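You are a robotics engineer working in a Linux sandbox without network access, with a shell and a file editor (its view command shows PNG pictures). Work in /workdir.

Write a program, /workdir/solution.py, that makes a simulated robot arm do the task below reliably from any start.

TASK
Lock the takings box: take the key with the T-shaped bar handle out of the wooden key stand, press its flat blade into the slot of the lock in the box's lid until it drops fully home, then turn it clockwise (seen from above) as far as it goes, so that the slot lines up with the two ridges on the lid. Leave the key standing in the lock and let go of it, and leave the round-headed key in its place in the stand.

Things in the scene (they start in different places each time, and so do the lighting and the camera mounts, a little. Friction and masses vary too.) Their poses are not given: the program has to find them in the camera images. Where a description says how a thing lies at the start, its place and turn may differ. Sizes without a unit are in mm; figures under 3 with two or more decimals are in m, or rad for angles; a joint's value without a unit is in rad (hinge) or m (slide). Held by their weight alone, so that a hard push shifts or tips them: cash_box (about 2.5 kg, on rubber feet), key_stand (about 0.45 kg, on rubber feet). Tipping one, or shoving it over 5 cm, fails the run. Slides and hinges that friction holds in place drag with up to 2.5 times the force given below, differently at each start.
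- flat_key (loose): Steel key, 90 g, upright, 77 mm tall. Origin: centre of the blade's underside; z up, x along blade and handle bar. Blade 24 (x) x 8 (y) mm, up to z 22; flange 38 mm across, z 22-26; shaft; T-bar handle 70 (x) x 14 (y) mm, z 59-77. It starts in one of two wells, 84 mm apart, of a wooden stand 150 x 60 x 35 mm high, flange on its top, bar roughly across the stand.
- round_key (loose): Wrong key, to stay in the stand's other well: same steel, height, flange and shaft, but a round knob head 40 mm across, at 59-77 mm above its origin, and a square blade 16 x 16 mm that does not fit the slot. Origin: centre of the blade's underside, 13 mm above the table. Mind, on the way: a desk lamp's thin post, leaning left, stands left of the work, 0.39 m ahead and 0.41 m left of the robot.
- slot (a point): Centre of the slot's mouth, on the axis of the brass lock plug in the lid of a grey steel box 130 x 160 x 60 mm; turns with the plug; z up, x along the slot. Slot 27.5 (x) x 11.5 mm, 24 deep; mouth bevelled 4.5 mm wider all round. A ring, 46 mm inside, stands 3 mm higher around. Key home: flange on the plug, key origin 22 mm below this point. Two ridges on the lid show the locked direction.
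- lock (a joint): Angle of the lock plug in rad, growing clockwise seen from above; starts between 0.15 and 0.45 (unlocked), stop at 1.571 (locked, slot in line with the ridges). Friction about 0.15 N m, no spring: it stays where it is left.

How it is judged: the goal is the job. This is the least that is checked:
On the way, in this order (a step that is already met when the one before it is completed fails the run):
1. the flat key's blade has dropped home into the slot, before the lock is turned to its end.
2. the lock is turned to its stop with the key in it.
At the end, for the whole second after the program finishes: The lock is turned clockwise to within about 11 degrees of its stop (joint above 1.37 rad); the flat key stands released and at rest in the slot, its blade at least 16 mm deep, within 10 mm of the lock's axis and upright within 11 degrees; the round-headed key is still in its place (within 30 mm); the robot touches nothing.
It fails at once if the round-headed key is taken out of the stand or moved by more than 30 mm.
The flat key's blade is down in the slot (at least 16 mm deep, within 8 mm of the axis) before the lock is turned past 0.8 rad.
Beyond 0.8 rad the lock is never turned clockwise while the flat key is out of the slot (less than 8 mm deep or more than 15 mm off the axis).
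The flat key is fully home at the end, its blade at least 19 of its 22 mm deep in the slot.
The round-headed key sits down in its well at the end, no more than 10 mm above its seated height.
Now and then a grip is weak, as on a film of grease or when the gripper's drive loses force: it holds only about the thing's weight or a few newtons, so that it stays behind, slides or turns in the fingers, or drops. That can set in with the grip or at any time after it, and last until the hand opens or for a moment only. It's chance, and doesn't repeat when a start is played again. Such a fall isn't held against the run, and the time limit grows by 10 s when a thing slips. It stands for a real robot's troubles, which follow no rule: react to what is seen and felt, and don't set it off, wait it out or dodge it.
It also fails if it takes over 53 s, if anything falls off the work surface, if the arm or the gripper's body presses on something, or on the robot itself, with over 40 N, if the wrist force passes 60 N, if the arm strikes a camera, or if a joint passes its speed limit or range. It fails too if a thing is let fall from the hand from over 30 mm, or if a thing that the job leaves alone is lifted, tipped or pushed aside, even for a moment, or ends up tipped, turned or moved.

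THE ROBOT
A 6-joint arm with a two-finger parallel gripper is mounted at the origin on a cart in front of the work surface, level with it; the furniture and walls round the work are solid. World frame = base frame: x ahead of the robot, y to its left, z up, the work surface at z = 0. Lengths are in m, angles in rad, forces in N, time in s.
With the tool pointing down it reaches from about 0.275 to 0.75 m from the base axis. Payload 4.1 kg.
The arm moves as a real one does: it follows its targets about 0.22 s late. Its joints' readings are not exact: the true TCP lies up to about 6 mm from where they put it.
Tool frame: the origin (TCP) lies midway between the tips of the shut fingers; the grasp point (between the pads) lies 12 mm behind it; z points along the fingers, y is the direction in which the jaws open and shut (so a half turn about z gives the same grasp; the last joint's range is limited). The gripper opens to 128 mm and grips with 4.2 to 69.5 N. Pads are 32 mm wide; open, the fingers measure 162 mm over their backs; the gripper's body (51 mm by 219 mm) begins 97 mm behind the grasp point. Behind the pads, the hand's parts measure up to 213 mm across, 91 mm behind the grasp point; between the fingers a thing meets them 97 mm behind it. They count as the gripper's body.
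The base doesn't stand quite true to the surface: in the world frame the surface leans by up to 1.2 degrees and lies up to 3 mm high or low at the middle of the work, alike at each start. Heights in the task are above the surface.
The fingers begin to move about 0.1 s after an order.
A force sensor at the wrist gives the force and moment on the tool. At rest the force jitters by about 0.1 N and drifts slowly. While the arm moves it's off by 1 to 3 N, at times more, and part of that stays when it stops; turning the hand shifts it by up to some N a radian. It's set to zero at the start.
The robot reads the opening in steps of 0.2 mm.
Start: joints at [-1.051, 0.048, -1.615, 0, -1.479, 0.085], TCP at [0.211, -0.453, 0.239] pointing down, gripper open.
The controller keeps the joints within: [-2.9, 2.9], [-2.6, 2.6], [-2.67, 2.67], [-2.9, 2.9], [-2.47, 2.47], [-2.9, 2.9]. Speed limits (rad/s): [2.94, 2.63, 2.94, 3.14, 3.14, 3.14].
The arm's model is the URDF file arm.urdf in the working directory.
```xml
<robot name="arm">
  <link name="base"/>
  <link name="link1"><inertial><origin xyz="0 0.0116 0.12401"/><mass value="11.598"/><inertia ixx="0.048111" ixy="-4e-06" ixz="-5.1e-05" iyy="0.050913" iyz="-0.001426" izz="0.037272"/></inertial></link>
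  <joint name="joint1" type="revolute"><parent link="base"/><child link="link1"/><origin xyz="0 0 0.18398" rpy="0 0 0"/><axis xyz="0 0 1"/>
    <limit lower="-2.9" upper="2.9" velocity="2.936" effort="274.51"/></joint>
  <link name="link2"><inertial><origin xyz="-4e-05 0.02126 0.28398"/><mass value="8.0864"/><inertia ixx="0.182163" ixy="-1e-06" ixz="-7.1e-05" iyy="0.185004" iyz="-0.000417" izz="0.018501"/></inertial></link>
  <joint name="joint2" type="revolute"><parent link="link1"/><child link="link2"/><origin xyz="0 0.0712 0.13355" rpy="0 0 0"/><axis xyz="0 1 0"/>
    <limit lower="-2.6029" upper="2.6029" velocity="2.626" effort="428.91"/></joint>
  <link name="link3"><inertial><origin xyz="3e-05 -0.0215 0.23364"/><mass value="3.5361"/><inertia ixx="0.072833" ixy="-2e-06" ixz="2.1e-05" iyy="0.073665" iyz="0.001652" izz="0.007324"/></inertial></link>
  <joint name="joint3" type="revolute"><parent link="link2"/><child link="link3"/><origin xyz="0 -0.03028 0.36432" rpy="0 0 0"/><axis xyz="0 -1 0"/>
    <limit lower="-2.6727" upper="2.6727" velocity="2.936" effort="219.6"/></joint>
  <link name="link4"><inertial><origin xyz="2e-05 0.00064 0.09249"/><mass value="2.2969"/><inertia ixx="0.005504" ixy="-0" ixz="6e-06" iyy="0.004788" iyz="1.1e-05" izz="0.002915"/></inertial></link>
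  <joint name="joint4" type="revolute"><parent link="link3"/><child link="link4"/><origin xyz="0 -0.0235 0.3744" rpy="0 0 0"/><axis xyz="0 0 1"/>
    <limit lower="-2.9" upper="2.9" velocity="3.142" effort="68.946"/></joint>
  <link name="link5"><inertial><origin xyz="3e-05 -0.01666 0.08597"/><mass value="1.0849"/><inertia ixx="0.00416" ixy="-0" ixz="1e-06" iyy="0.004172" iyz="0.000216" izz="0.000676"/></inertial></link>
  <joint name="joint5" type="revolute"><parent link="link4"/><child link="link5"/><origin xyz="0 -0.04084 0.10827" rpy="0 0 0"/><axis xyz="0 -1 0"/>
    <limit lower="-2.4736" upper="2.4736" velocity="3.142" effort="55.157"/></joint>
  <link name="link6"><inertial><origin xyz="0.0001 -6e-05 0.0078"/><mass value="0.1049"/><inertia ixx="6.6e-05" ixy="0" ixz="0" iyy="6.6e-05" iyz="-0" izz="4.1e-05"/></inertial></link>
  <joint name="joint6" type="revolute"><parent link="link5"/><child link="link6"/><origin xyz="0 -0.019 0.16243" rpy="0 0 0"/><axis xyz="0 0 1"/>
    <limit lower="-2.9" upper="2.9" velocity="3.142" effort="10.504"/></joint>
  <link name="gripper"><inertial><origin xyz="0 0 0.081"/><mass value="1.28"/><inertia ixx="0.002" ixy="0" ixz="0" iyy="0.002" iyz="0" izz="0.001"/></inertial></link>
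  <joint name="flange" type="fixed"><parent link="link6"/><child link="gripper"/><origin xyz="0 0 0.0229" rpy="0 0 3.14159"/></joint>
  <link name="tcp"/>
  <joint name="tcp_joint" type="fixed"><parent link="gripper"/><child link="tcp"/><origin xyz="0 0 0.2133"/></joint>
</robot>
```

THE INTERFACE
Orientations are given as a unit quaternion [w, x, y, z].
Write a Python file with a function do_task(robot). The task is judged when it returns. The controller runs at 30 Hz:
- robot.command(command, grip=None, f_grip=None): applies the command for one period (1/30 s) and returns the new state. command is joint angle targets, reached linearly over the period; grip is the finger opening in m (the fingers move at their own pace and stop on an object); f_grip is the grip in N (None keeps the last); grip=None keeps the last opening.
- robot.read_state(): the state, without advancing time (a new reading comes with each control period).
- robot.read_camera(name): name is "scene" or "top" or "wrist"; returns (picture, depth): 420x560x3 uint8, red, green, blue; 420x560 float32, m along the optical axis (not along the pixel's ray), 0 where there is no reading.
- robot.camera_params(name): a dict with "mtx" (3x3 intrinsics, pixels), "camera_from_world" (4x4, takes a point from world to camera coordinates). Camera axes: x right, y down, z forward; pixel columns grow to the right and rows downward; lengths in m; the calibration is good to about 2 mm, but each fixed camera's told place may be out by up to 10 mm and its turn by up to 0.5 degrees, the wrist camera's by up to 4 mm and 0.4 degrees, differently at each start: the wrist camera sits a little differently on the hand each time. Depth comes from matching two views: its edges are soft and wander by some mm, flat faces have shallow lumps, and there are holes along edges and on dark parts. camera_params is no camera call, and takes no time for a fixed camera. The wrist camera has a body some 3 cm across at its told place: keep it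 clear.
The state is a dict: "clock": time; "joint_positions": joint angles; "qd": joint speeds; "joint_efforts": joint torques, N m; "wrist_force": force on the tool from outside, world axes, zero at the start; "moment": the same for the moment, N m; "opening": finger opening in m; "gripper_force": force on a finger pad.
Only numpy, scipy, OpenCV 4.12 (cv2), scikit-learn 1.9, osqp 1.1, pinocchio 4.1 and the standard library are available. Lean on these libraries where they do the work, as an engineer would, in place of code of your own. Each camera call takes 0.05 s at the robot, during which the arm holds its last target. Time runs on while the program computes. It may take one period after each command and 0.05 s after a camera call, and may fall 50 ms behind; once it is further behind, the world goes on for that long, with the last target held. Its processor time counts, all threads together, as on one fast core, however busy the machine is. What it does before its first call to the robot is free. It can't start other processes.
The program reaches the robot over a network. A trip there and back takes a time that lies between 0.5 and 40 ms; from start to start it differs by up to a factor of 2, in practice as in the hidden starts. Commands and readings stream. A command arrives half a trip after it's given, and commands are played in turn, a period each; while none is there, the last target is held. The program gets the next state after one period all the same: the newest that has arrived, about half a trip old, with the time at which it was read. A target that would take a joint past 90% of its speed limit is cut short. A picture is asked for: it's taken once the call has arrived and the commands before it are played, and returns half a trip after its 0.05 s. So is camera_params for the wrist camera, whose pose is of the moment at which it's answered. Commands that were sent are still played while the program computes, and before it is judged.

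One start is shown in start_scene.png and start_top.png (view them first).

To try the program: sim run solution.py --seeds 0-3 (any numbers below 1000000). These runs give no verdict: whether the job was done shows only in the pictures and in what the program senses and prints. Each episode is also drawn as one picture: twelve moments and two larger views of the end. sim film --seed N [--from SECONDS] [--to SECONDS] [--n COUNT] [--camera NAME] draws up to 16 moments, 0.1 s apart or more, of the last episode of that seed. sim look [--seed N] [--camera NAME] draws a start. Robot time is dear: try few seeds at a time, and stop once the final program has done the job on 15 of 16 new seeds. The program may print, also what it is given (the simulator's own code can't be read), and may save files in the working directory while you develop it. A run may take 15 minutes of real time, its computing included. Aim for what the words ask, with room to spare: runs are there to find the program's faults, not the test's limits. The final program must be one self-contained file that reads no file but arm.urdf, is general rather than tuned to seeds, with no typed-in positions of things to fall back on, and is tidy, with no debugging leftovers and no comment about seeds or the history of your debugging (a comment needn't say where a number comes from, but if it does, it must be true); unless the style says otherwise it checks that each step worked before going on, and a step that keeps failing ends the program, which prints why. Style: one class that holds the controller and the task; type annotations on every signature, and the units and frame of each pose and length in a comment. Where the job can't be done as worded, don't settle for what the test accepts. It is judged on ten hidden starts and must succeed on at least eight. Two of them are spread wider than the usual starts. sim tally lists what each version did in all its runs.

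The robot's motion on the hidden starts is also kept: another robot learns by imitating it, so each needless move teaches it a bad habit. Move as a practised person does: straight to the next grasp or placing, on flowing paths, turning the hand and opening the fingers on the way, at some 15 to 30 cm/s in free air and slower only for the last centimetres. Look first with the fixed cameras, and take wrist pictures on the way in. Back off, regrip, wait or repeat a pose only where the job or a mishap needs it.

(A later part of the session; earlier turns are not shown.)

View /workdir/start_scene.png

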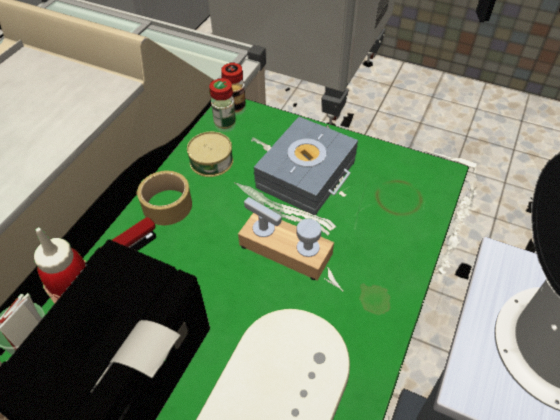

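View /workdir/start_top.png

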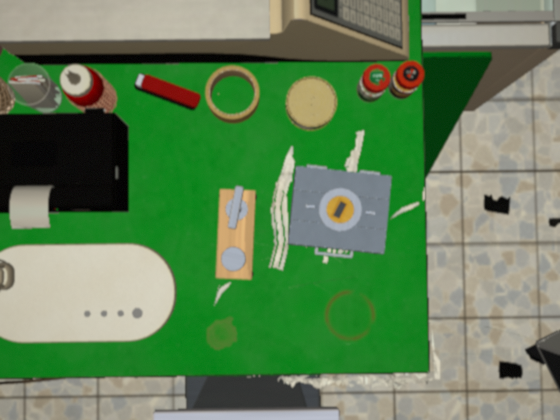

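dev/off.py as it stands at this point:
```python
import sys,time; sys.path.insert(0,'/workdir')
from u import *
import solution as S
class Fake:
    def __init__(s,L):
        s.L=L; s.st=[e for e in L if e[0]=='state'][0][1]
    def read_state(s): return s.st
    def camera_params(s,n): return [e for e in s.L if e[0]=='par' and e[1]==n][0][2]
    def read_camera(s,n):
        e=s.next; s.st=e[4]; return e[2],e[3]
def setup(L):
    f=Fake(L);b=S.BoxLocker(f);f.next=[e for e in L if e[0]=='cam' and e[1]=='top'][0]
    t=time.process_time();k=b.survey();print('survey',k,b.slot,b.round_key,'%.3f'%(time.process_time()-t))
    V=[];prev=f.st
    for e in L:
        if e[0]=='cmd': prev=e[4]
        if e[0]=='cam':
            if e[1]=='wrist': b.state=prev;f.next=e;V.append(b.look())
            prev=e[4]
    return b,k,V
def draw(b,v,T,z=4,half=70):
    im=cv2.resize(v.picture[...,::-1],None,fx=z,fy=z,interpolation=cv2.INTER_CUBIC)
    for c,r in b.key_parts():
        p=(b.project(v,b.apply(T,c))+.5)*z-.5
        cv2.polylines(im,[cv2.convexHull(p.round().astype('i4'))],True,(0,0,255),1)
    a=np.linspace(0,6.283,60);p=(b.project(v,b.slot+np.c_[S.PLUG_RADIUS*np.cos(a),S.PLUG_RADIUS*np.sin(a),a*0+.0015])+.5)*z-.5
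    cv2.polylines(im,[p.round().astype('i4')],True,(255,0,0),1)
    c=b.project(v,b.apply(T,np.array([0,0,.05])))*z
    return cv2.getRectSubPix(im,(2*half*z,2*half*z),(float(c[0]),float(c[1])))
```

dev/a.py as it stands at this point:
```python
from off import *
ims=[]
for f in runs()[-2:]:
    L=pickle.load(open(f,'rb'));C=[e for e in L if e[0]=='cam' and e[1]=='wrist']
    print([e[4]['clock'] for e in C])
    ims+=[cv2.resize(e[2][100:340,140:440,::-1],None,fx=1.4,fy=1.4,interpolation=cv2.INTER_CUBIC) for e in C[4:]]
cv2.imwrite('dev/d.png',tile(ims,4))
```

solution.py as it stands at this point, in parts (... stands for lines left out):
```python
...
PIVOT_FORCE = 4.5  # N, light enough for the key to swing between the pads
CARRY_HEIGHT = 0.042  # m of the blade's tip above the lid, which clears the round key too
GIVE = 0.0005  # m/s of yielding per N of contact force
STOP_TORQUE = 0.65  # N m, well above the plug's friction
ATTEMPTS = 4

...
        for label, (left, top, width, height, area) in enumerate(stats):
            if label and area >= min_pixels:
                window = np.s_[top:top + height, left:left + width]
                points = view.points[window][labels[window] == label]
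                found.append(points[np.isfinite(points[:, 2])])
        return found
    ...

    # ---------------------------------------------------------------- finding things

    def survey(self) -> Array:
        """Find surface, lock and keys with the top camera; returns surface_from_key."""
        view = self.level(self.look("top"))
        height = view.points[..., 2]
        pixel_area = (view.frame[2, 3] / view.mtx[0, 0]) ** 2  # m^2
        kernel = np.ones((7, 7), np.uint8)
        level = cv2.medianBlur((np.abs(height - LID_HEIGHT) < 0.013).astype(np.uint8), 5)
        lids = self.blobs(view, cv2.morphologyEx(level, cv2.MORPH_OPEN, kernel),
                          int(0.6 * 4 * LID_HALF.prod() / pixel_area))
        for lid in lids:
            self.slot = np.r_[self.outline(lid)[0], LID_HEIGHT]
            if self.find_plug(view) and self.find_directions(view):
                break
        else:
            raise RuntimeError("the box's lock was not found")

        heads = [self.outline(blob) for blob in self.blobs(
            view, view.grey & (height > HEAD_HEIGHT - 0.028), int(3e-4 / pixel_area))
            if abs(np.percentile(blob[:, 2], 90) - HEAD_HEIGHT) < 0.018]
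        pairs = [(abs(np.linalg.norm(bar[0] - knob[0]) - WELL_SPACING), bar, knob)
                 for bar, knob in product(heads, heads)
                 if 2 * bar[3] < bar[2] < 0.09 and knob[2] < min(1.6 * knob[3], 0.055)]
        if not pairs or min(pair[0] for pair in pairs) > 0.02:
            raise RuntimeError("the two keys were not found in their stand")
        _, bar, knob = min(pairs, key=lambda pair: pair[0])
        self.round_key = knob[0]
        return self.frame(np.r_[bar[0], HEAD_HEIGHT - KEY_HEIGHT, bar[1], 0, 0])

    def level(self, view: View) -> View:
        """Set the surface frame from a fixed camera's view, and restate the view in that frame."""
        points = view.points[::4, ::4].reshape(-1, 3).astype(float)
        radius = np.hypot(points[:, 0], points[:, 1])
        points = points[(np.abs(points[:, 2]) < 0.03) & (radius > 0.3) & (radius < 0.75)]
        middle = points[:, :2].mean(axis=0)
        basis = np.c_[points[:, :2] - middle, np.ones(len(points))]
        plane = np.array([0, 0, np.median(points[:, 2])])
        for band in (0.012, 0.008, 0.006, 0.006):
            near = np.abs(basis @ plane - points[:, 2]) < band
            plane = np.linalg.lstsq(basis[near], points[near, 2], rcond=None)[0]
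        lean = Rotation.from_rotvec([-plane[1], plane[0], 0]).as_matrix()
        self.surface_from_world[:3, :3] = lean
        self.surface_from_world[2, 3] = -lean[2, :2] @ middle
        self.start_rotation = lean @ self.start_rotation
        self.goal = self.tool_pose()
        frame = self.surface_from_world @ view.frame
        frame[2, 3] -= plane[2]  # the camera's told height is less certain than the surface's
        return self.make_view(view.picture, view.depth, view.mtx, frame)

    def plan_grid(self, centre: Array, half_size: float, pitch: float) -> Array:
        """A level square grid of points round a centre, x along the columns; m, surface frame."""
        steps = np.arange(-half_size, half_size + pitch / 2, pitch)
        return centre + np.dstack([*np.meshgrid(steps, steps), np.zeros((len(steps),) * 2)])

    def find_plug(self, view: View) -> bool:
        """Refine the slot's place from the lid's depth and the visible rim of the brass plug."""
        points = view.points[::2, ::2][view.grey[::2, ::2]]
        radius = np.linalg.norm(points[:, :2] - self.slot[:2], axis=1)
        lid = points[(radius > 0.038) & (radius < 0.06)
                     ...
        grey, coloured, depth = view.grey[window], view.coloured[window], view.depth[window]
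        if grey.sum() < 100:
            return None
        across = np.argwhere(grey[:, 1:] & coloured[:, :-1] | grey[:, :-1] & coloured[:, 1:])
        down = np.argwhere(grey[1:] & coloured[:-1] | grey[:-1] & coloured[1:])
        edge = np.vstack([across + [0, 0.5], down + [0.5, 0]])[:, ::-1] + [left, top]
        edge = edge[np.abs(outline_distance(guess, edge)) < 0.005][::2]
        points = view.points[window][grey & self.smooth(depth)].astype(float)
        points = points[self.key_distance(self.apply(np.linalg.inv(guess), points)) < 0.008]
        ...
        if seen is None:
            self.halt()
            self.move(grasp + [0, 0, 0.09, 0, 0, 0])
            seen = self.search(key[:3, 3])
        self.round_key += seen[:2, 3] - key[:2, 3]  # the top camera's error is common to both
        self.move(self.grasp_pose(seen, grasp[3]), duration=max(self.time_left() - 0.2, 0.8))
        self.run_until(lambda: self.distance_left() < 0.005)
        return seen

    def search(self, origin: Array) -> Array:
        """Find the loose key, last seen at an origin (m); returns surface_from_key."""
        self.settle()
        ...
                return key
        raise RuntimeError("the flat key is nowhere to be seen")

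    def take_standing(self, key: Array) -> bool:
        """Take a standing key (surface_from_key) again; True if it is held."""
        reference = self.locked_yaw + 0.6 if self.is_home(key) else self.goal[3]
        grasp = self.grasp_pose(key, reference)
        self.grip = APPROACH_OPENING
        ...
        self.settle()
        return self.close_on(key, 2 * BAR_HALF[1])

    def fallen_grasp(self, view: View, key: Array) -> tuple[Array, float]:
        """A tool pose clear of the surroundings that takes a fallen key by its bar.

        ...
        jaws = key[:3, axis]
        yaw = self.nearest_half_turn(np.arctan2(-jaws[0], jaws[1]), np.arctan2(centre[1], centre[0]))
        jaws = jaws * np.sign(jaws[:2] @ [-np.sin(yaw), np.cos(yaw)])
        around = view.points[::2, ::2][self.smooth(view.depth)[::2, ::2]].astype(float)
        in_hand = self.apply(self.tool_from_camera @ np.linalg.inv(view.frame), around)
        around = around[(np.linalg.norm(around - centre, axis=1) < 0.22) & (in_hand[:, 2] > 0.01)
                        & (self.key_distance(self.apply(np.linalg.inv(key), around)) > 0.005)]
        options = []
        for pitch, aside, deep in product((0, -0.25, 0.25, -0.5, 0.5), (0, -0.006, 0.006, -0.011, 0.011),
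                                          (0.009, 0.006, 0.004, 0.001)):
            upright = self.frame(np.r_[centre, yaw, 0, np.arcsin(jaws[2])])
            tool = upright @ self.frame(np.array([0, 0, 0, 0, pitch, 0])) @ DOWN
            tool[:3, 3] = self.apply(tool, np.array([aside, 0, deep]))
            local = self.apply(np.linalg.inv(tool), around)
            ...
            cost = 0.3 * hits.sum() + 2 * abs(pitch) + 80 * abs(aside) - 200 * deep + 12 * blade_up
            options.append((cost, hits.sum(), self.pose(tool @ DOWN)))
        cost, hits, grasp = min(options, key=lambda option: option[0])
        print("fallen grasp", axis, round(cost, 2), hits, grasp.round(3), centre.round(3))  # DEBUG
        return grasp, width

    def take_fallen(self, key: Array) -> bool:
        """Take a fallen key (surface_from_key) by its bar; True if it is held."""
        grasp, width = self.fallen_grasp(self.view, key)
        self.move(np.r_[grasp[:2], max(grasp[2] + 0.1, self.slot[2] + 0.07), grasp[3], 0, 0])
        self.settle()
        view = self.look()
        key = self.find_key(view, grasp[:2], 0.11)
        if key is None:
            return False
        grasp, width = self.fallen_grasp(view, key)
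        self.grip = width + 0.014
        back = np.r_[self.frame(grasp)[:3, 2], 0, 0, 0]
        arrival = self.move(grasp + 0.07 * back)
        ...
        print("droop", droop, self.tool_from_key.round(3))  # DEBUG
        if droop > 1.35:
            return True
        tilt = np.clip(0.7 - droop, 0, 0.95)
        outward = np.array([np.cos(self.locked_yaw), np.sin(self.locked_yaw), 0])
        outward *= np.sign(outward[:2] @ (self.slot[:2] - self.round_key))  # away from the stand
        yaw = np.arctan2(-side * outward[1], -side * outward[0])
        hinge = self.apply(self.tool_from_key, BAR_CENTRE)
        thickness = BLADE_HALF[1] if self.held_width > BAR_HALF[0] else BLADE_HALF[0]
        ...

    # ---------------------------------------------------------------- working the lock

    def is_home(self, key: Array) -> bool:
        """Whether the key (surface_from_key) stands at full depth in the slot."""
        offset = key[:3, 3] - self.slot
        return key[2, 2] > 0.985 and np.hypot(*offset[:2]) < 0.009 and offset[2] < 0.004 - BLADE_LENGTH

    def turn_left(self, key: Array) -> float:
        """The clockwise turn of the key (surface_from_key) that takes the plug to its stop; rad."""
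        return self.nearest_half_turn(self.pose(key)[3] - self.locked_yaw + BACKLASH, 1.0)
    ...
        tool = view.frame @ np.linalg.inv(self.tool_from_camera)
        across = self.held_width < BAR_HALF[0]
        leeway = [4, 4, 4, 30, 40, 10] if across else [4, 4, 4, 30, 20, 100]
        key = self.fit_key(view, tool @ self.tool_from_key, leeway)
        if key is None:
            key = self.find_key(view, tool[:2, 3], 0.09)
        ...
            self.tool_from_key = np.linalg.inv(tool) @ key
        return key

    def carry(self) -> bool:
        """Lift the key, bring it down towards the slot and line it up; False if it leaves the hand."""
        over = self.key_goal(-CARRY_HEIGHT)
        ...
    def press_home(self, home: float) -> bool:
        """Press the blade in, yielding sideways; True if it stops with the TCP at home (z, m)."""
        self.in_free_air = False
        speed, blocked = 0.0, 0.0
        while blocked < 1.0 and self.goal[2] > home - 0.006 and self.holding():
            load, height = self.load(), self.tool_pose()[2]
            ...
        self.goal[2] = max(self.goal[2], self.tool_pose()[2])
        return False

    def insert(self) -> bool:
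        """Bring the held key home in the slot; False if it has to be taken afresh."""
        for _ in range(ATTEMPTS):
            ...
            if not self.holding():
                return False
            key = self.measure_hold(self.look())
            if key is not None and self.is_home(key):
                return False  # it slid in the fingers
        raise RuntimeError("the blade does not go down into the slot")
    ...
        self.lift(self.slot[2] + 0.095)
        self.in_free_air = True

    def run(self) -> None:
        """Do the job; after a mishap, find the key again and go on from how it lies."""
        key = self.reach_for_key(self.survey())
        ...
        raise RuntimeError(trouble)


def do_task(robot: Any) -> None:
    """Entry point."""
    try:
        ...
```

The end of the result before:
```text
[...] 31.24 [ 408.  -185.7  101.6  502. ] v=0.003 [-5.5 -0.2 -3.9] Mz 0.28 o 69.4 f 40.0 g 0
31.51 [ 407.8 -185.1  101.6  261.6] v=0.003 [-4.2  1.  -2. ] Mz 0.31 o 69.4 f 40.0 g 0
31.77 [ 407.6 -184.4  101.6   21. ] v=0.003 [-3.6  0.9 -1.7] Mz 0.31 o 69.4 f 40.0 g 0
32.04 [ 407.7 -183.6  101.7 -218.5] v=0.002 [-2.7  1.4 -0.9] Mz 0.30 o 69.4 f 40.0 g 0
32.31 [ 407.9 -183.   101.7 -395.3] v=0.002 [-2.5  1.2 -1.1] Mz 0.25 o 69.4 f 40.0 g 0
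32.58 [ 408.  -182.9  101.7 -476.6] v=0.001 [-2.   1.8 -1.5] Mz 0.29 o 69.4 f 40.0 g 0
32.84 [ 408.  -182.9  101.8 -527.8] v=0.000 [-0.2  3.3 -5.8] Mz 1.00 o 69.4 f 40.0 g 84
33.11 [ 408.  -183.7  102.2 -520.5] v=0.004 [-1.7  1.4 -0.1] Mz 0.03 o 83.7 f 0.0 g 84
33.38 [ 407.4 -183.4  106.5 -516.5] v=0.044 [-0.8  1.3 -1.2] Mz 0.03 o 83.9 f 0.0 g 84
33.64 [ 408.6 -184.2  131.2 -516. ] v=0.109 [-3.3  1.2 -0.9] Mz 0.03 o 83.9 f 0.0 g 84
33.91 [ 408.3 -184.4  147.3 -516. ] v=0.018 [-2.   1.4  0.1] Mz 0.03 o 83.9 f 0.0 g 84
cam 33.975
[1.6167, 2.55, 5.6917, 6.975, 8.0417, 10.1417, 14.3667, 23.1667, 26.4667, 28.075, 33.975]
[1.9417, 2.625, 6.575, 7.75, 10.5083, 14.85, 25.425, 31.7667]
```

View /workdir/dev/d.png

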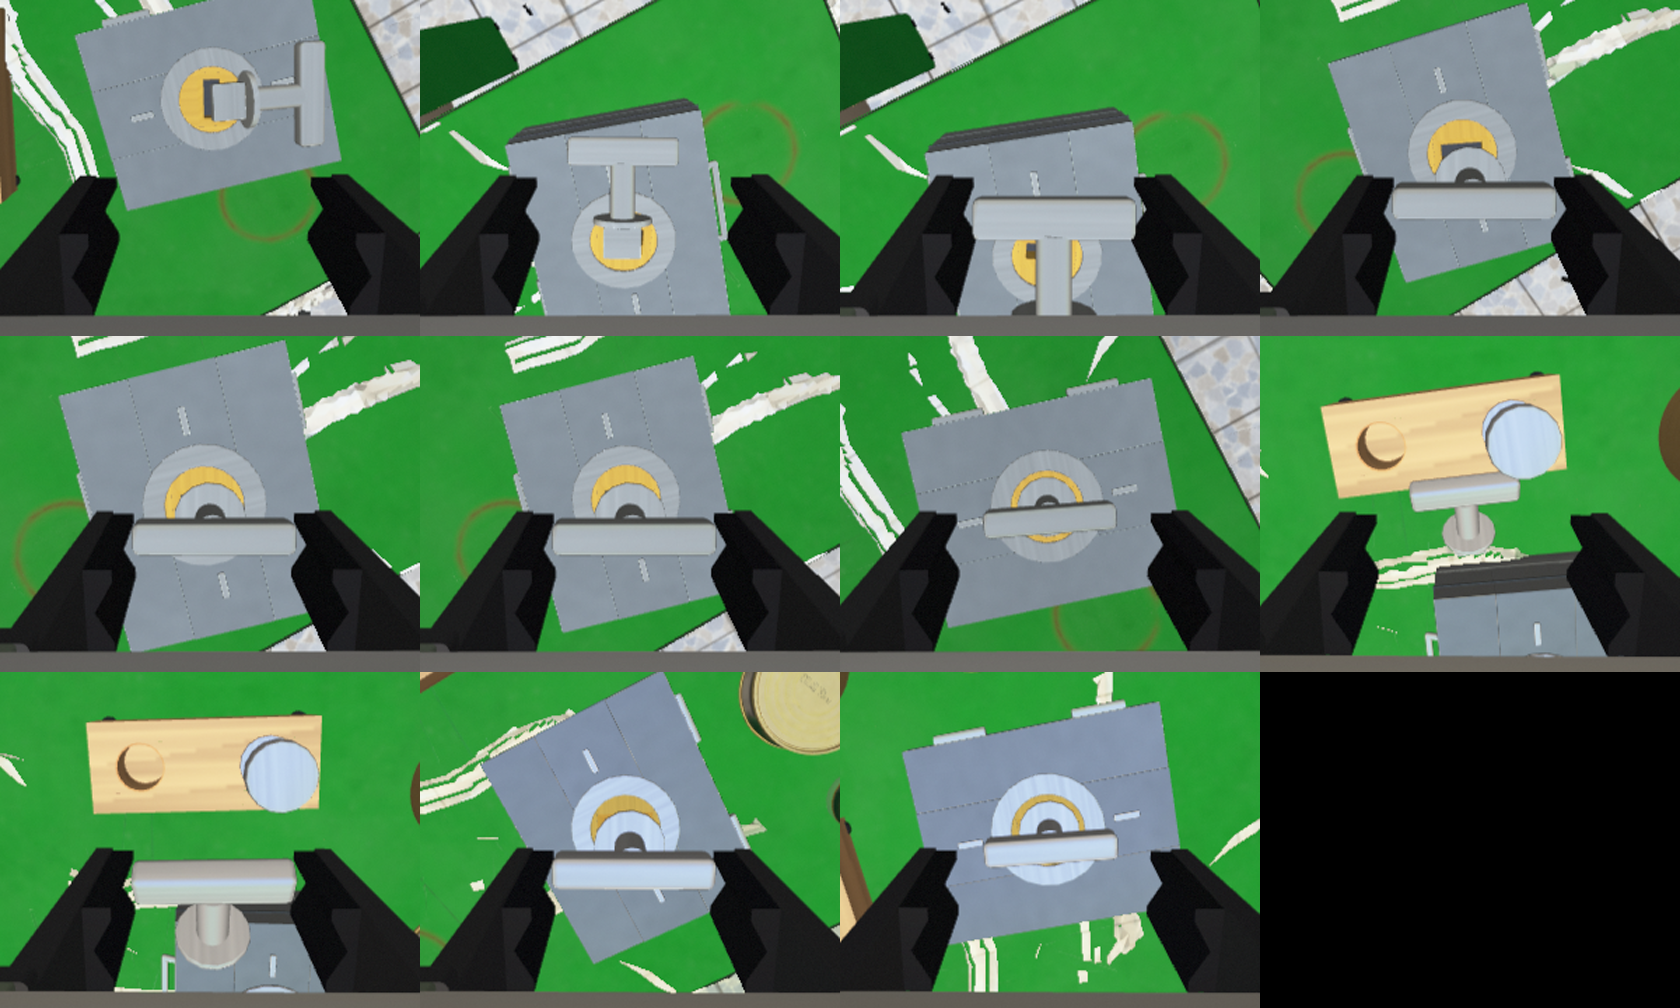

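```bash
cd /workdir; cat > dev/a.py <<'E'
from off import *
import io,contextlib
ims=[]
for f in runs()[-2:]:
    L=pickle.load(open(f,'rb'))
    with contextlib.redirect_stdout(io.StringIO()):
        b,k,V=setup(L);b.find_plug(V[0]);b.find_directions(V[0])
    for v in V[-2:]:
        b.find_plug(v)
        if v is V[-1]: T=b.find_bar(v,b.slot-[0,0,.022])
        else:
            b.held_width=.07;b.tool_from_key=S.DOWN@b.frame(np.array([0,0,-.068,np.pi/2,0,0]));T=b.measure_hold(v);T=b.measure_hold(v)
        print(b.pose(T),b.slot)
        im=draw(b,v,T,6,45)
        c=b.project(v,b.apply(T,np.array([0,0,.05])))*6
        d=b.key_distance(b.apply(np.linalg.inv(T),v.points.reshape(-1,3))).reshape(420,560)
        z=cv2.applyColorMap(np.clip(np.nan_to_num(d,nan=1)/.016*255+128,0,255).astype('u1'),cv2.COLORMAP_TURBO);z[~(v.grey&b.smooth(v.depth))]//=3
        ims+=[im,cv2.getRectSubPix(cv2.resize(z,None,fx=6,fy=6,interpolation=0),(540,540),(float(c[0]),float(c[1])))]
cv2.imwrite('dev/d.png',tile(ims,4))
E
python dev/a.py
```

View /workdir/dev/d.png

```text
plug [ 0.4114 -0.1822] 0.0578 147 147 0.0001
key [  1.4  -2.5  -1.1  10.5  -0.1 129.5] 115 72 0.31 0.46 6
key [ 0.1 -0.1 -0.   4.9  1.   3.5] 115 61 0.31 0.18 3
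[ 0.4115 -0.1832  0.0971  2.6101  0.0007  0.0058] [ 0.4114 -0.1822  0.0578]
plug [ 0.4133 -0.1815] 0.0583 180 180 0.00029
key [  2.7   1.2  -0.3  10.4   0.4 -64.1] 116 139 0.44 0.88 6
[ 0.4188 -0.181   0.0361  1.1454  0.0004 -0.0641] [ 0.4133 -0.1815  0.0583]
plug [ 0.5351 -0.1412] 0.056 144 144 0.0001
key [ 2.6 -3.7 -2.7 -5.3 14.6 63.5] 117 65 0.29 0.64 11
key [ 0.3  0.  -0.  -0.7  1.3 -2. ] 117 68 0.28 0.51 4
[ 0.5385 -0.137   0.0929  2.6223  0.0048  0.0598] [ 0.5351 -0.1412  0.056 ]
plug [ 0.5367 -0.1399] 0.0561 155 157 0.00021
key [  3.7   1.3  -0.4  -4.9   3.9 -66.5] 116 118 0.41 0.92 9
[ 0.5417 -0.1386  0.0341  1.4004  0.0039 -0.0665] [ 0.5367 -0.1399  0.0561]
```

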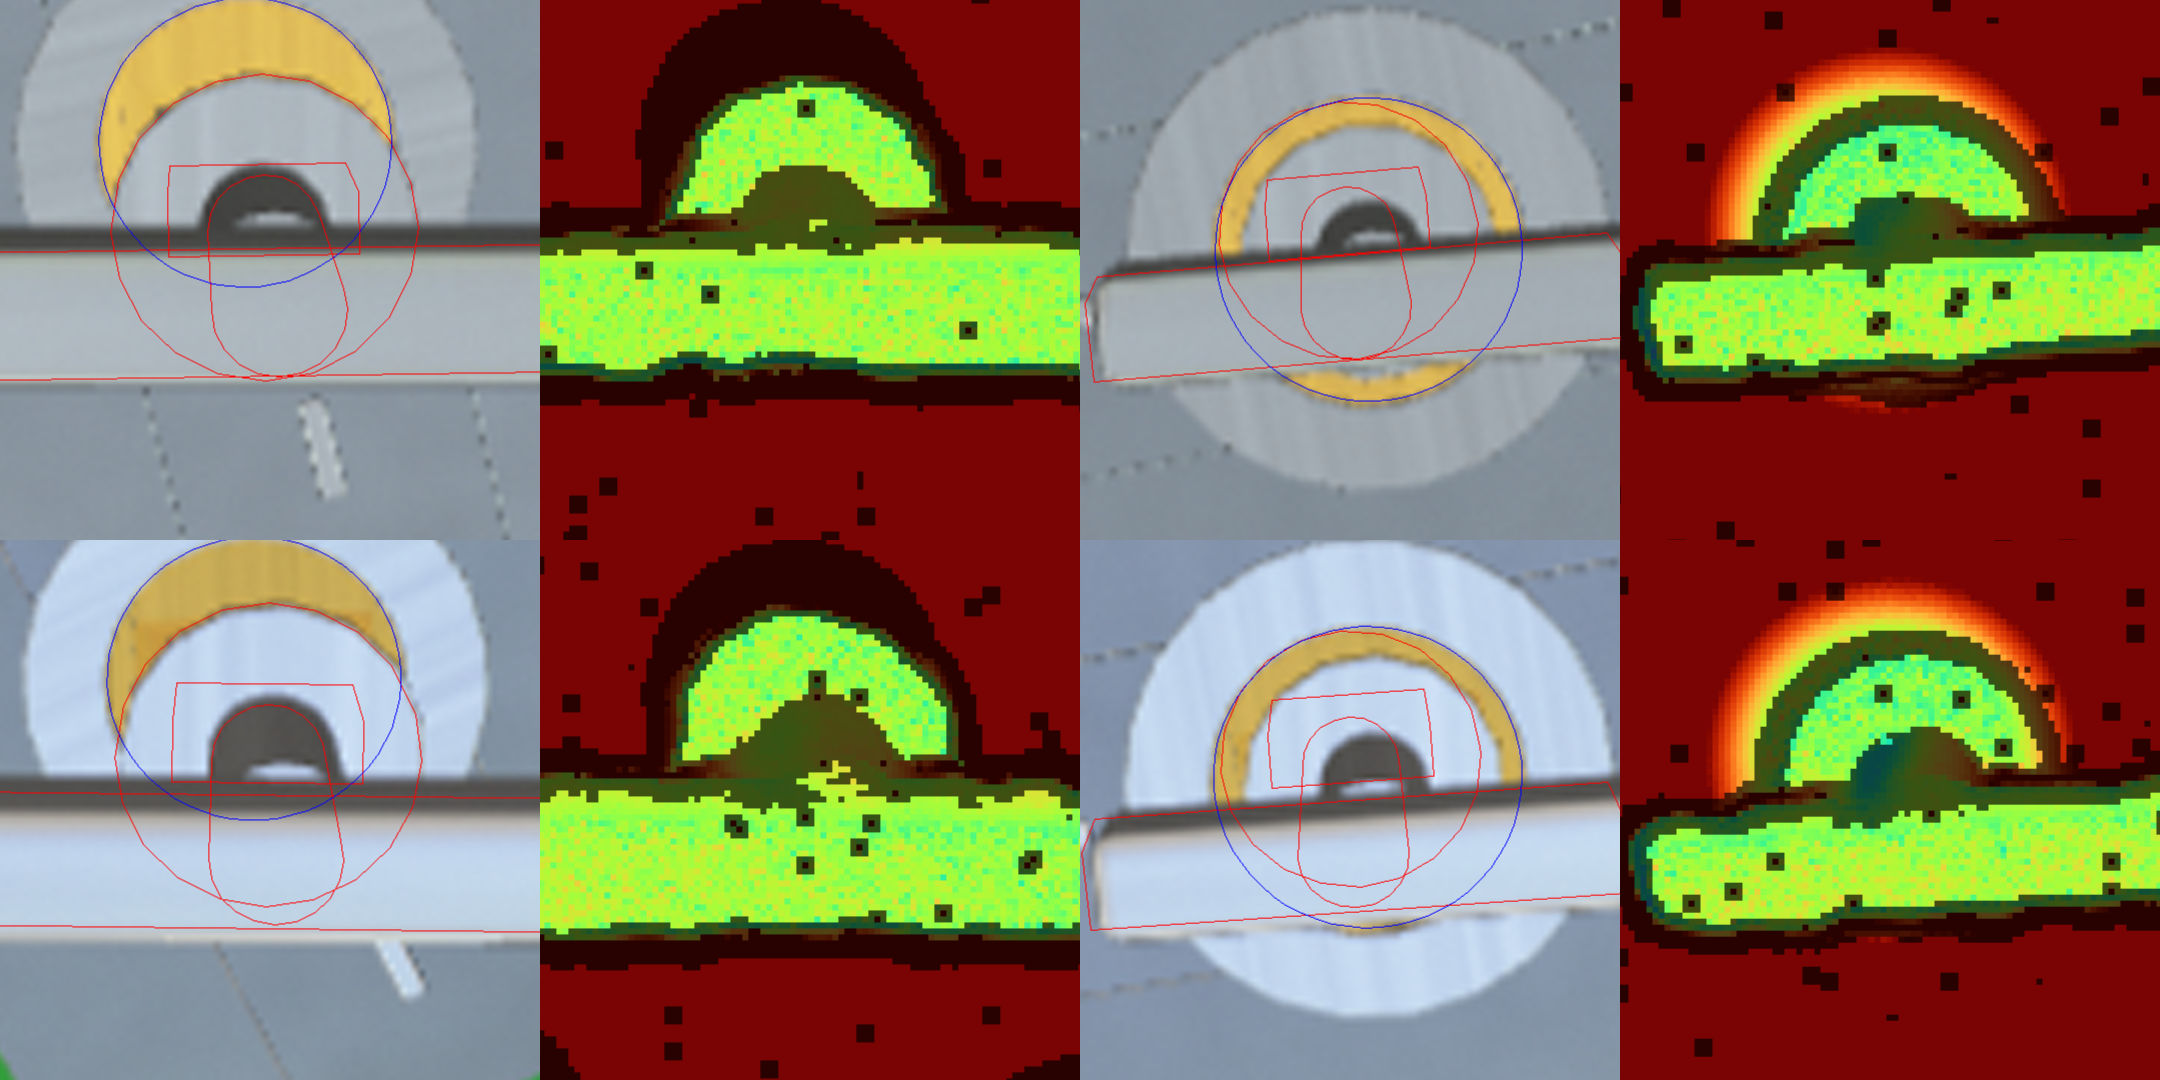

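```bash
cd /workdir; python - <<'E'
s=open('solution.py').read()
def rep(a,b):
    global s
    assert s.count(a)==1,a
    s=s.replace(a,b)
def block(start,end,new):
    global s
    a=s.index(start);b=s.index(end,a);s=s[:a]+new+s[b:]
block("        across = np.argwhere(","        points = view.points[window]",'''        # The key's outline runs between a grey pixel and a coloured one further out.
        sides = [(np.argwhere(grey & cv2.warpAffine(coloured.astype(np.uint8), np.float32(
            [[1, 0, -right], [0, 1, -down]]), grey.shape[::-1]).astype(bool)), (right, down))
            for right, down in ((1, 0), (-1, 0), (0, 1), (0, -1))]
''')
block("        # The key's outline runs","        points = view.points[window]",'''        # The key's outline runs between a grey pixel and a coloured neighbour further out.
        edge = np.empty((0, 2))
        for way in np.array([(1, 0), (-1, 0), (0, 1), (0, -1)]):
            beside = np.roll(coloured, -way, axis=(1, 0))
            inner = np.argwhere((grey & beside)[1:-1, 1:-1])[::2, ::-1] + [left + 1, top + 1]
            inside, outside = outline_distance(guess, np.vstack([inner, inner + way])).reshape(2, -1)
            edge = np.vstack([edge, inner[(np.abs(inside) < 0.005) & (outside > inside)] + way / 2])
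''')
block("    def survey(","    def plan_grid(",'''    def survey(self) -> Array:
        """Find surface, lock and keys with the fixed cameras; returns surface_from_key."""
        for camera in ("top", "scene"):
            view = self.level(self.look(camera))
            key = self.find_heads(view) if self.find_box(view) else None
            if key is not None:
                return key
        raise RuntimeError("the lock and the two keys were not found")

    def level(self, view: View) -> View:
        """Fit the surface frame to a fixed camera's view, and restate the view in that frame."""
        points = view.points[::4, ::4].reshape(-1, 3).astype(float)
        radius = np.hypot(points[:, 0], points[:, 1])
        points = points[(np.abs(points[:, 2]) < 0.03) & (radius > 0.3) & (radius < 0.75)]
        middle = points[:, :2].mean(axis=0)
        basis = np.c_[points[:, :2] - middle, np.ones(len(points))]
        plane = np.array([0, 0, np.median(points[:, 2])])
        for band in (0.012, 0.008, 0.006, 0.006):
            near = np.abs(basis @ plane - points[:, 2]) < band
            plane = np.linalg.lstsq(basis[near], points[near, 2], rcond=None)[0]
        lean = self.frame(np.array([0, 0, -plane[:2] @ -middle, 0, plane[0], -plane[1]]))
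        self.surface_from_world = lean @ self.surface_from_world
        self.start_rotation = lean[:3, :3] @ self.start_rotation
        self.goal = self.tool_pose()
        frame = lean @ view.frame
        frame[2, 3] -= plane[2]  # the camera's told height is less certain than the surface's
        return self.make_view(view.picture, view.depth, view.mtx, frame)

    def find_box(self, view: View) -> bool:
        """Find the lid, by its height and size, and the lock in its middle."""
        level = cv2.medianBlur((np.abs(view.points[..., 2] - LID_HEIGHT) < 0.013).astype(np.uint8), 5)
        for lid in self.blobs(view, cv2.morphologyEx(level, cv2.MORPH_OPEN, np.ones((7, 7))), 1000):
            centre, _, length, width = self.outline(lid)
            print("lid", round(length, 3), round(width, 3))  # DEBUG
            if width > 1.4 * LID_HALF[1] and length < 3 * LID_HALF[0]:
                self.slot = np.r_[centre, LID_HEIGHT]
                if self.find_plug(view) and self.find_directions(view):
                    return True
        return False

    def find_heads(self, view: View) -> Array | None:
        """Find a bar and a knob one well apart; returns surface_from_key of the flat key."""
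        heads = [self.outline(blob)
                 for blob in self.blobs(view, view.grey & (view.points[..., 2] > HEAD_HEIGHT - 0.028), 100)
                 if abs(np.percentile(blob[:, 2], 90) - HEAD_HEIGHT) < 0.02]
        pairs = [(abs(np.linalg.norm(bar[0] - knob[0]) - WELL_SPACING), bar, knob)
                 for bar, knob in product(heads, heads)
                 if 2 * bar[3] < bar[2] < 0.09 and knob[2] < min(1.6 * knob[3], 0.055)]
        error, bar, knob = min(pairs, key=lambda pair: pair[0], default=(np.inf, None, None))
        print("heads", len(heads), round(error, 4), np.round([h[2:] for h in heads], 3).tolist())  # DEBUG
        if error > 0.02:
            return None
        self.round_key = knob[0]
        return self.frame(np.r_[bar[0], HEAD_HEIGHT - KEY_HEIGHT, bar[1], 0, 0])

'''.replace("-plane[:2] @ -middle","plane[:2] @ middle"))
rep("seen = self.search(key[:3, 3])","seen = self.search(key[:3, 3], key[:2, 3])")
rep("self.distance_left() < 0.005)","self.distance_left() < 0.007)")
block("    def search(","    def take_standing(",'''    def search(self, stood: Array, lost: Array) -> Array:
        """Find the loose key: in the lock, where it stood (origin, m) or round where it was lost.

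        lost is x, y (m). Returns surface_from_key.
        """
        self.settle()
        view = self.look()
        for origin in (self.slot - [0, 0, BLADE_LENGTH], stood):
            key = self.find_bar(view, origin)
            if key is not None:
                return key
        self.grip = ENDS_OPENING
        ahead = self.frame(self.goal)[:2, 0]
        for back in (0.03, 0.11, -0.05):  # m; the fingers hide a different part from each place
            self.move(np.r_[lost - back * ahead, SEARCH_HEIGHT, self.goal[3], 0, 0])
            self.settle()
            key = self.find_key(self.look(), lost, 0.22)
            if key is not None:
                return key
        raise RuntimeError("the flat key is nowhere to be seen")

''')
rep("GIVE = ","SEARCH_HEIGHT = 0.19  # m of the TCP when looking for a dropped key\nGIVE = ")
rep("self.locked_yaw + 0.6 if self.is_home(key) else","self.locked_yaw + 0.6 if self.depth_in_slot(key) > ENGAGED else")
rep("STOP_TORQUE =","ENGAGED = 0.008  # m of blade in the slot from which the key is pressed on, not lifted out\nSEATED = 0.0195  # m of blade in the slot that counts as home\nSTOP_TORQUE =")
block("    def fallen_grasp(","        around = view.points",'''    def fallen_jaws(self, key: Array) -> tuple[Array, float]:
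        """The level way to span a fallen key's bar, the camera on the blade's side if possible.

        Returns a tool pose at the bar's centre and the bar's size along the jaws (m).
        """
        axis = 0 if abs(key[2, 0]) < abs(key[2, 1]) + 0.2 else 1
        jaws, centre = key[:3, axis], self.apply(key, BAR_CENTRE)
        radial = np.arctan2(centre[1], centre[0])
        to_blade = np.angle(-(key[0, 2] + 1j * key[1, 2]) * np.exp(-1j * radial))
        yaw = self.nearest_half_turn(np.arctan2(-jaws[0], jaws[1]), radial + np.clip(to_blade, -0.8, 0.8))
        roll = np.arcsin(jaws[2]) * np.sign(jaws[:2] @ [-np.sin(yaw), np.cos(yaw)])
        return np.r_[centre, yaw, 0, roll], 2 * BAR_HALF[axis]

    def fallen_grasp(self, view: View, key: Array) -> Array:
        """The tool pose that takes a fallen key by its bar with the least in the hand's way."""
        spanning, width = self.fallen_jaws(key)
''')
rep("np.linalg.norm(around - centre, axis=1)","np.linalg.norm(around - spanning[:3], axis=1)")
rep('''            upright = self.frame(np.r_[centre, yaw, 0, np.arcsin(jaws[2])])
            tool = upright @ self''','''            tool = self.frame(spanning) @ self''')
rep('''grasp.round(3), centre.round(3))  # DEBUG
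        return grasp, width''','''grasp.round(3), spanning.round(3))  # DEBUG
        return grasp''')
rep('print("fallen grasp", axis,','print("fallen grasp", width,')
rep('''        grasp, width = self.fallen_grasp(self.view, key)
        self.move(np.r_[grasp[:2], max(grasp[2] + 0.1, self.slot[2] + 0.07), grasp[3], 0, 0])
''','''        spanning, _ = self.fallen_jaws(key)
        self.move(np.r_[spanning[:2], max(spanning[2], self.slot[2] - 0.02) + 0.09, spanning[3], 0, 0])
''')
rep("key = self.find_key(view, grasp[:2], 0.11)","key = self.find_key(view, spanning[:2], 0.11)")
rep("        grasp, width = self.fallen_grasp(view, key)\n","        grasp, width = self.fallen_grasp(view, key), self.fallen_jaws(key)[1]\n")
rep('''        tilt = np.clip(0.7 - droop, 0, 0.95)
''','''        tilt = np.clip(0.7 - droop, 0, 0.95)
        if droop + tilt < 0.15:
            raise RuntimeError("the key is upside down and cannot be swung upright")
''')
block("    def is_home(","    def turn_left(",'''    def depth_in_slot(self, key: Array) -> float:
        """How deep the blade of the key (surface_from_key) is in the slot; m, 0 if it is elsewhere."""
        offset = key[:3, 3] - self.slot
        return float(-offset[2]) if key[2, 2] > 0.98 and np.hypot(*offset[:2]) < 0.015 else 0.0

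''')
block("        key = self.fit_key(view, tool @ self.tool_from_key, leeway)","    def carry(",'''        guess = tool @ self.tool_from_key
        for _ in range(3):
            key = self.fit_key(view, guess, leeway)
            if key is None:
                key = self.find_key(view, tool[:2, 3], 0.09)
            if key is None:
                return None
            self.tool_from_key = np.linalg.inv(tool) @ key
            if np.linalg.norm(key[:3, 3] - guess[:3, 3]) < 0.004:
                break
            guess = key
        return key

''')
block("        speed, blocked = 0.0, 0.0","    def insert(",'''        speed, top_speed = 0.0, 0.022  # m/s
        lowest, stalled = np.inf, 0.0
        while stalled < 1.0 and self.goal[2] > home - 0.006 and self.holding():
            load, height = self.load(), self.tool_pose()[2]
            lowest, stalled = (height, 0.0) if height < lowest - 0.0005 else (lowest, stalled + PERIOD)
            if load[2] > 4:
                self.strokes, self.goal = [], self.target()
                if height < home + 0.004:
                    self.goal[2] = height + 0.0003
                    return True
                self.goal[2] = max(self.goal[2], height - 0.001)
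                top_speed = 0.007
            top_speed = min(top_speed + 0.01 * PERIOD, 0.022)
            speed = min(speed + 0.07 * PERIOD, np.clip(3.0 * (self.goal[2] - home), 0.007, top_speed))
            self.goal[2] -= PERIOD * speed * np.clip(1 - load[2] / 10, -0.5, 1)
            self.goal[:2] += PERIOD * GIVE * self.excess(load[:2], 2.0)
            self.step()
        self.goal[2] = max(self.goal[2], self.tool_pose()[2])
        return False

''')
rep("if key is not None and self.is_home(key):","if key is not None and self.depth_in_slot(key) > ENGAGED:")
block("    def run(self)","def do_task",'''    def work_lock(self, key: Array) -> str:
        """With the key just gripped (surface_from_key), seat it and turn it; says what went wrong."""
        depth = self.depth_in_slot(key)
        home = self.press_home(self.goal[2] + depth - BLADE_LENGTH) if depth > ENGAGED else self.insert()
        if not home:
            return "the key slipped on its way home"
        return "" if self.turn() else "the lock's stop was not felt"

    def take_again(self, key: Array) -> bool:
        """Take the loose key (surface_from_key), however it lies; True if it is held upright."""
        if key[2, 2] > 0.94:
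            return self.take_standing(key)
        return self.take_fallen(key) and self.stand_up()

    def run(self) -> None:
        """Do the job and check it by sight; after a mishap, go on from wherever the key is."""
        key = self.reach_for_key(self.survey())
        for attempt in range(ATTEMPTS):
            held = self.take_again(key) if attempt else self.close_on(key, 2 * BAR_HALF[1])
            trouble = self.work_lock(key) if held else "the key could not be gripped"
            lost = self.tool_pose()[:2]
            self.let_go()
            key = self.search(key[:3, 3], lost)
            print("found", self.pose(key).round(4), (key[:3, 3] - self.slot).round(4), round(self.turn_left(key), 3), self.state["clock"])  # DEBUG
            if self.depth_in_slot(key) > SEATED and self.turn_left(key) < 0.07:
                print("The box is locked.")
                return
            print(f"Not locked yet: {trouble or 'the key is not seen in the locked position'}.")
        raise RuntimeError(f"the box is not locked after {ATTEMPTS} attempts")


''')
open('solution.py','w').write(s)
E
python dev/a.py | grep -v plug
cat > dev/b.py <<'E'
from off import *
for f in runs():
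    L=pickle.load(open(f,'rb'));print(f[-12:])
    b,k,V=setup(L);print(b.surface_from_world[2])
L=load(0);fk_=Fake(L);b=S.BoxLocker(fk_);fk_.next=[e for e in L if e[0]=='cam' and e[1]=='scene'][0]
v=b.level(b.look('scene'));print(b.find_box(v),b.pose(b.find_heads(v)))
E
python dev/b.py | grep -v "plug\|dirs"
```

```text
key [  1.6  -2.4  -1.1   9.4  -0.2 133.1] 115 34 0.3 0.26 8
key [ 0.1 -0.2 -0.   2.4  1.3  6.2] 115 47 0.3 0.19 4
key [ 0.  -0.  -0.   1.6  0.6  0.2] 115 47 0.3 0.19 2
[ 0.4112 -0.1834  0.0971  2.6082  0.0013  0.0123] [ 0.4114 -0.1822  0.0578]
key [ 0.2  1.  -0.2 22.8  2.  19. ] 116 72 0.42 0.35 6
[ 0.4128 -0.1811  0.0361  1.1579  0.002   0.019 ] [ 0.4133 -0.1814  0.0583]
key [ 2.5 -3.7 -2.7 -7.  15.1 66.3] 117 57 0.27 0.42 10
key [ 0.  -0.1 -0.  -0.4  0.8  0.1] 117 45 0.26 0.19 10
[ 0.5388 -0.1373  0.0929  2.621   0.0048  0.0647] [ 0.5352 -0.1411  0.056 ]
key [ 0.7  1.8 -0.2  3.6  5.  13.2] 116 58 0.41 0.26 7
[ 0.5354 -0.1406  0.0341  1.409   0.005   0.0132] [ 0.5367 -0.1398  0.0561]
15721527.pkl
lid 0.149 0.126
heads 2 0.0019 [[0.057, 0.015], [0.034, 0.031]]
survey [[-0.8124  0.5831  0.      0.5745]
 [-0.5831 -0.8124 -0.      0.1065]
 [-0.      0.      1.      0.013 ]
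 [ 0.      0.      0.      1.    ]] [ 0.5378 -0.1555  0.058 ] [0.5071 0.0596] 0.065
[-0.0131 -0.0173  0.9998  0.0058]
16098223.pkl
lid 0.149 0.124
heads 2 0.0022 [[0.053, 0.013], [0.034, 0.032]]
survey [[-0.8281  0.5606  0.      0.5738]
 [-0.5606 -0.8281 -0.      0.1065]
 [-0.      0.      1.      0.013 ]
 [ 0.      0.      0.      1.    ]] [ 0.538  -0.1555  0.057 ] [0.5063 0.0603] 0.044
[-0.0138 -0.0189  0.9997  0.006 ]
16413504.pkl
lid 0.157 0.125
heads 2 0.0034 [[0.062, 0.013], [0.032, 0.029]]
survey [[-0.9939 -0.1104  0.      0.5117]
 [ 0.1104 -0.9939  0.      0.0168]
 [ 0.      0.      1.      0.013 ]
 [ 0.      0.      0.      1.    ]] [ 0.4986 -0.15    0.0584] [0.4318 0.0061] 0.044
[-0.0096 -0.0103  0.9999  0.0043]
16416107.pkl
lid 0.155 0.123
heads 2 0.0025 [[0.066, 0.013], [0.032, 0.03]]
survey [[-0.9373  0.3485  0.      0.5197]
 [-0.3485 -0.9373 -0.      0.0611]
 [-0.      0.      1.      0.013 ]
 [ 0.      0.      0.      1.    ]] [ 0.5527 -0.1569  0.0583] [0.4365 0.0376] 0.042
[-0.0142 -0.0197  0.9997  0.0064]
16418164.pkl
lid 0.154 0.122
heads 2 0.0017 [[0.033, 0.031], [0.058, 0.013]]
survey [[-0.9624 -0.2715  0.      0.5199]
 [ 0.2715 -0.9624  0.      0.1261]
 [ 0.      0.      1.      0.013 ]
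 [ 0.      0.      0.      1.    ]] [ 0.4291 -0.0943  0.0582] [0.604 0.109] 0.041
[-0.0134 -0.0196  0.9997  0.0066]
16440619.pkl
lid 0.152 0.124
heads 2 0.0015 [[0.064, 0.012], [0.034, 0.032]]
survey [[-0.8118  0.5839  0.      0.5075]
 [-0.5839 -0.8118 -0.      0.0946]
 [-0.      0.      1.      0.013 ]
 [ 0.      0.      0.      1.    ]] [ 0.5115 -0.195   0.0585] [0.4315 0.0625] 0.043
[-0.011  -0.0218  0.9997  0.0052]
16515596.pkl
lid 0.152 0.126
heads 2 0.0016 [[0.063, 0.013], [0.034, 0.033]]
survey [[-0.8477 -0.5305  0.      0.4949]
 [ 0.5305 -0.8477  0.     -0.0362]
 [ 0.      0.      1.      0.013 ]
 [ 0.      0.      0.      1.    ]] [ 0.5382 -0.1915  0.0593] [0.4306 0.0203] 0.042
[-0.0155 -0.0096  0.9998  0.0072]
16516837.pkl
lid 0.15 0.123
heads 3 0.0009 [[0.048, 0.016], [0.036, 0.032], [0.059, 0.015]]
survey [[-0.9242  0.3819  0.      0.5246]
 [-0.3819 -0.9242 -0.      0.0493]
 [-0.      0.      1.      0.013 ]
 [ 0.      0.      0.      1.    ]] [ 0.4422 -0.1589  0.0601] [0.6065 0.0637] 0.045
[-0.0138 -0.0181  0.9997  0.0069]
16517426.pkl
lid 0.153 0.126
heads 2 0.0031 [[0.058, 0.015], [0.034, 0.031]]
survey [[-0.8484 -0.5293  0.      0.5387]
 [ 0.5293 -0.8484  0.     -0.0352]
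 [ 0.      0.      1.      0.013 ]
 [ 0.      0.      0.      1.    ]] [ 0.4154 -0.185   0.0579] [0.4695 0.0067] 0.045
[-0.0193 -0.0141  0.9997  0.0092]
16694843.pkl
lid 0.153 0.126
heads 2 0.0031 [[0.058, 0.015], [0.034, 0.031]]
survey [[-0.8484 -0.5293  0.      0.5387]
 [ 0.5293 -0.8484  0.     -0.0352]
 [ 0.      0.      1.      0.013 ]
 [ 0.      0.      0.      1.    ]] [ 0.4154 -0.185   0.0579] [0.4695 0.0067] 0.044
[-0.0193 -0.0141  0.9997  0.0092]
16795127.pkl
lid 0.155 0.127
heads 2 0.0004 [[0.034, 0.026], [0.061, 0.015]]
survey [[-0.9789  0.2041  0.      0.457 ]
 [-0.2041 -0.9789 -0.      0.0319]
 [-0.      0.      1.      0.013 ]
 [ 0.      0.      0.      1.    ]] [ 0.5391 -0.1476  0.0588] [0.5406 0.0313] 0.041
[-0.0158 -0.0176  0.9997  0.0071]
lid 0.161 0.126
heads 2 0.002 [[0.038, 0.03], [0.06, 0.023]]
True [ 0.5609  0.1071  0.013  -2.3897  0.      0.    ]
```

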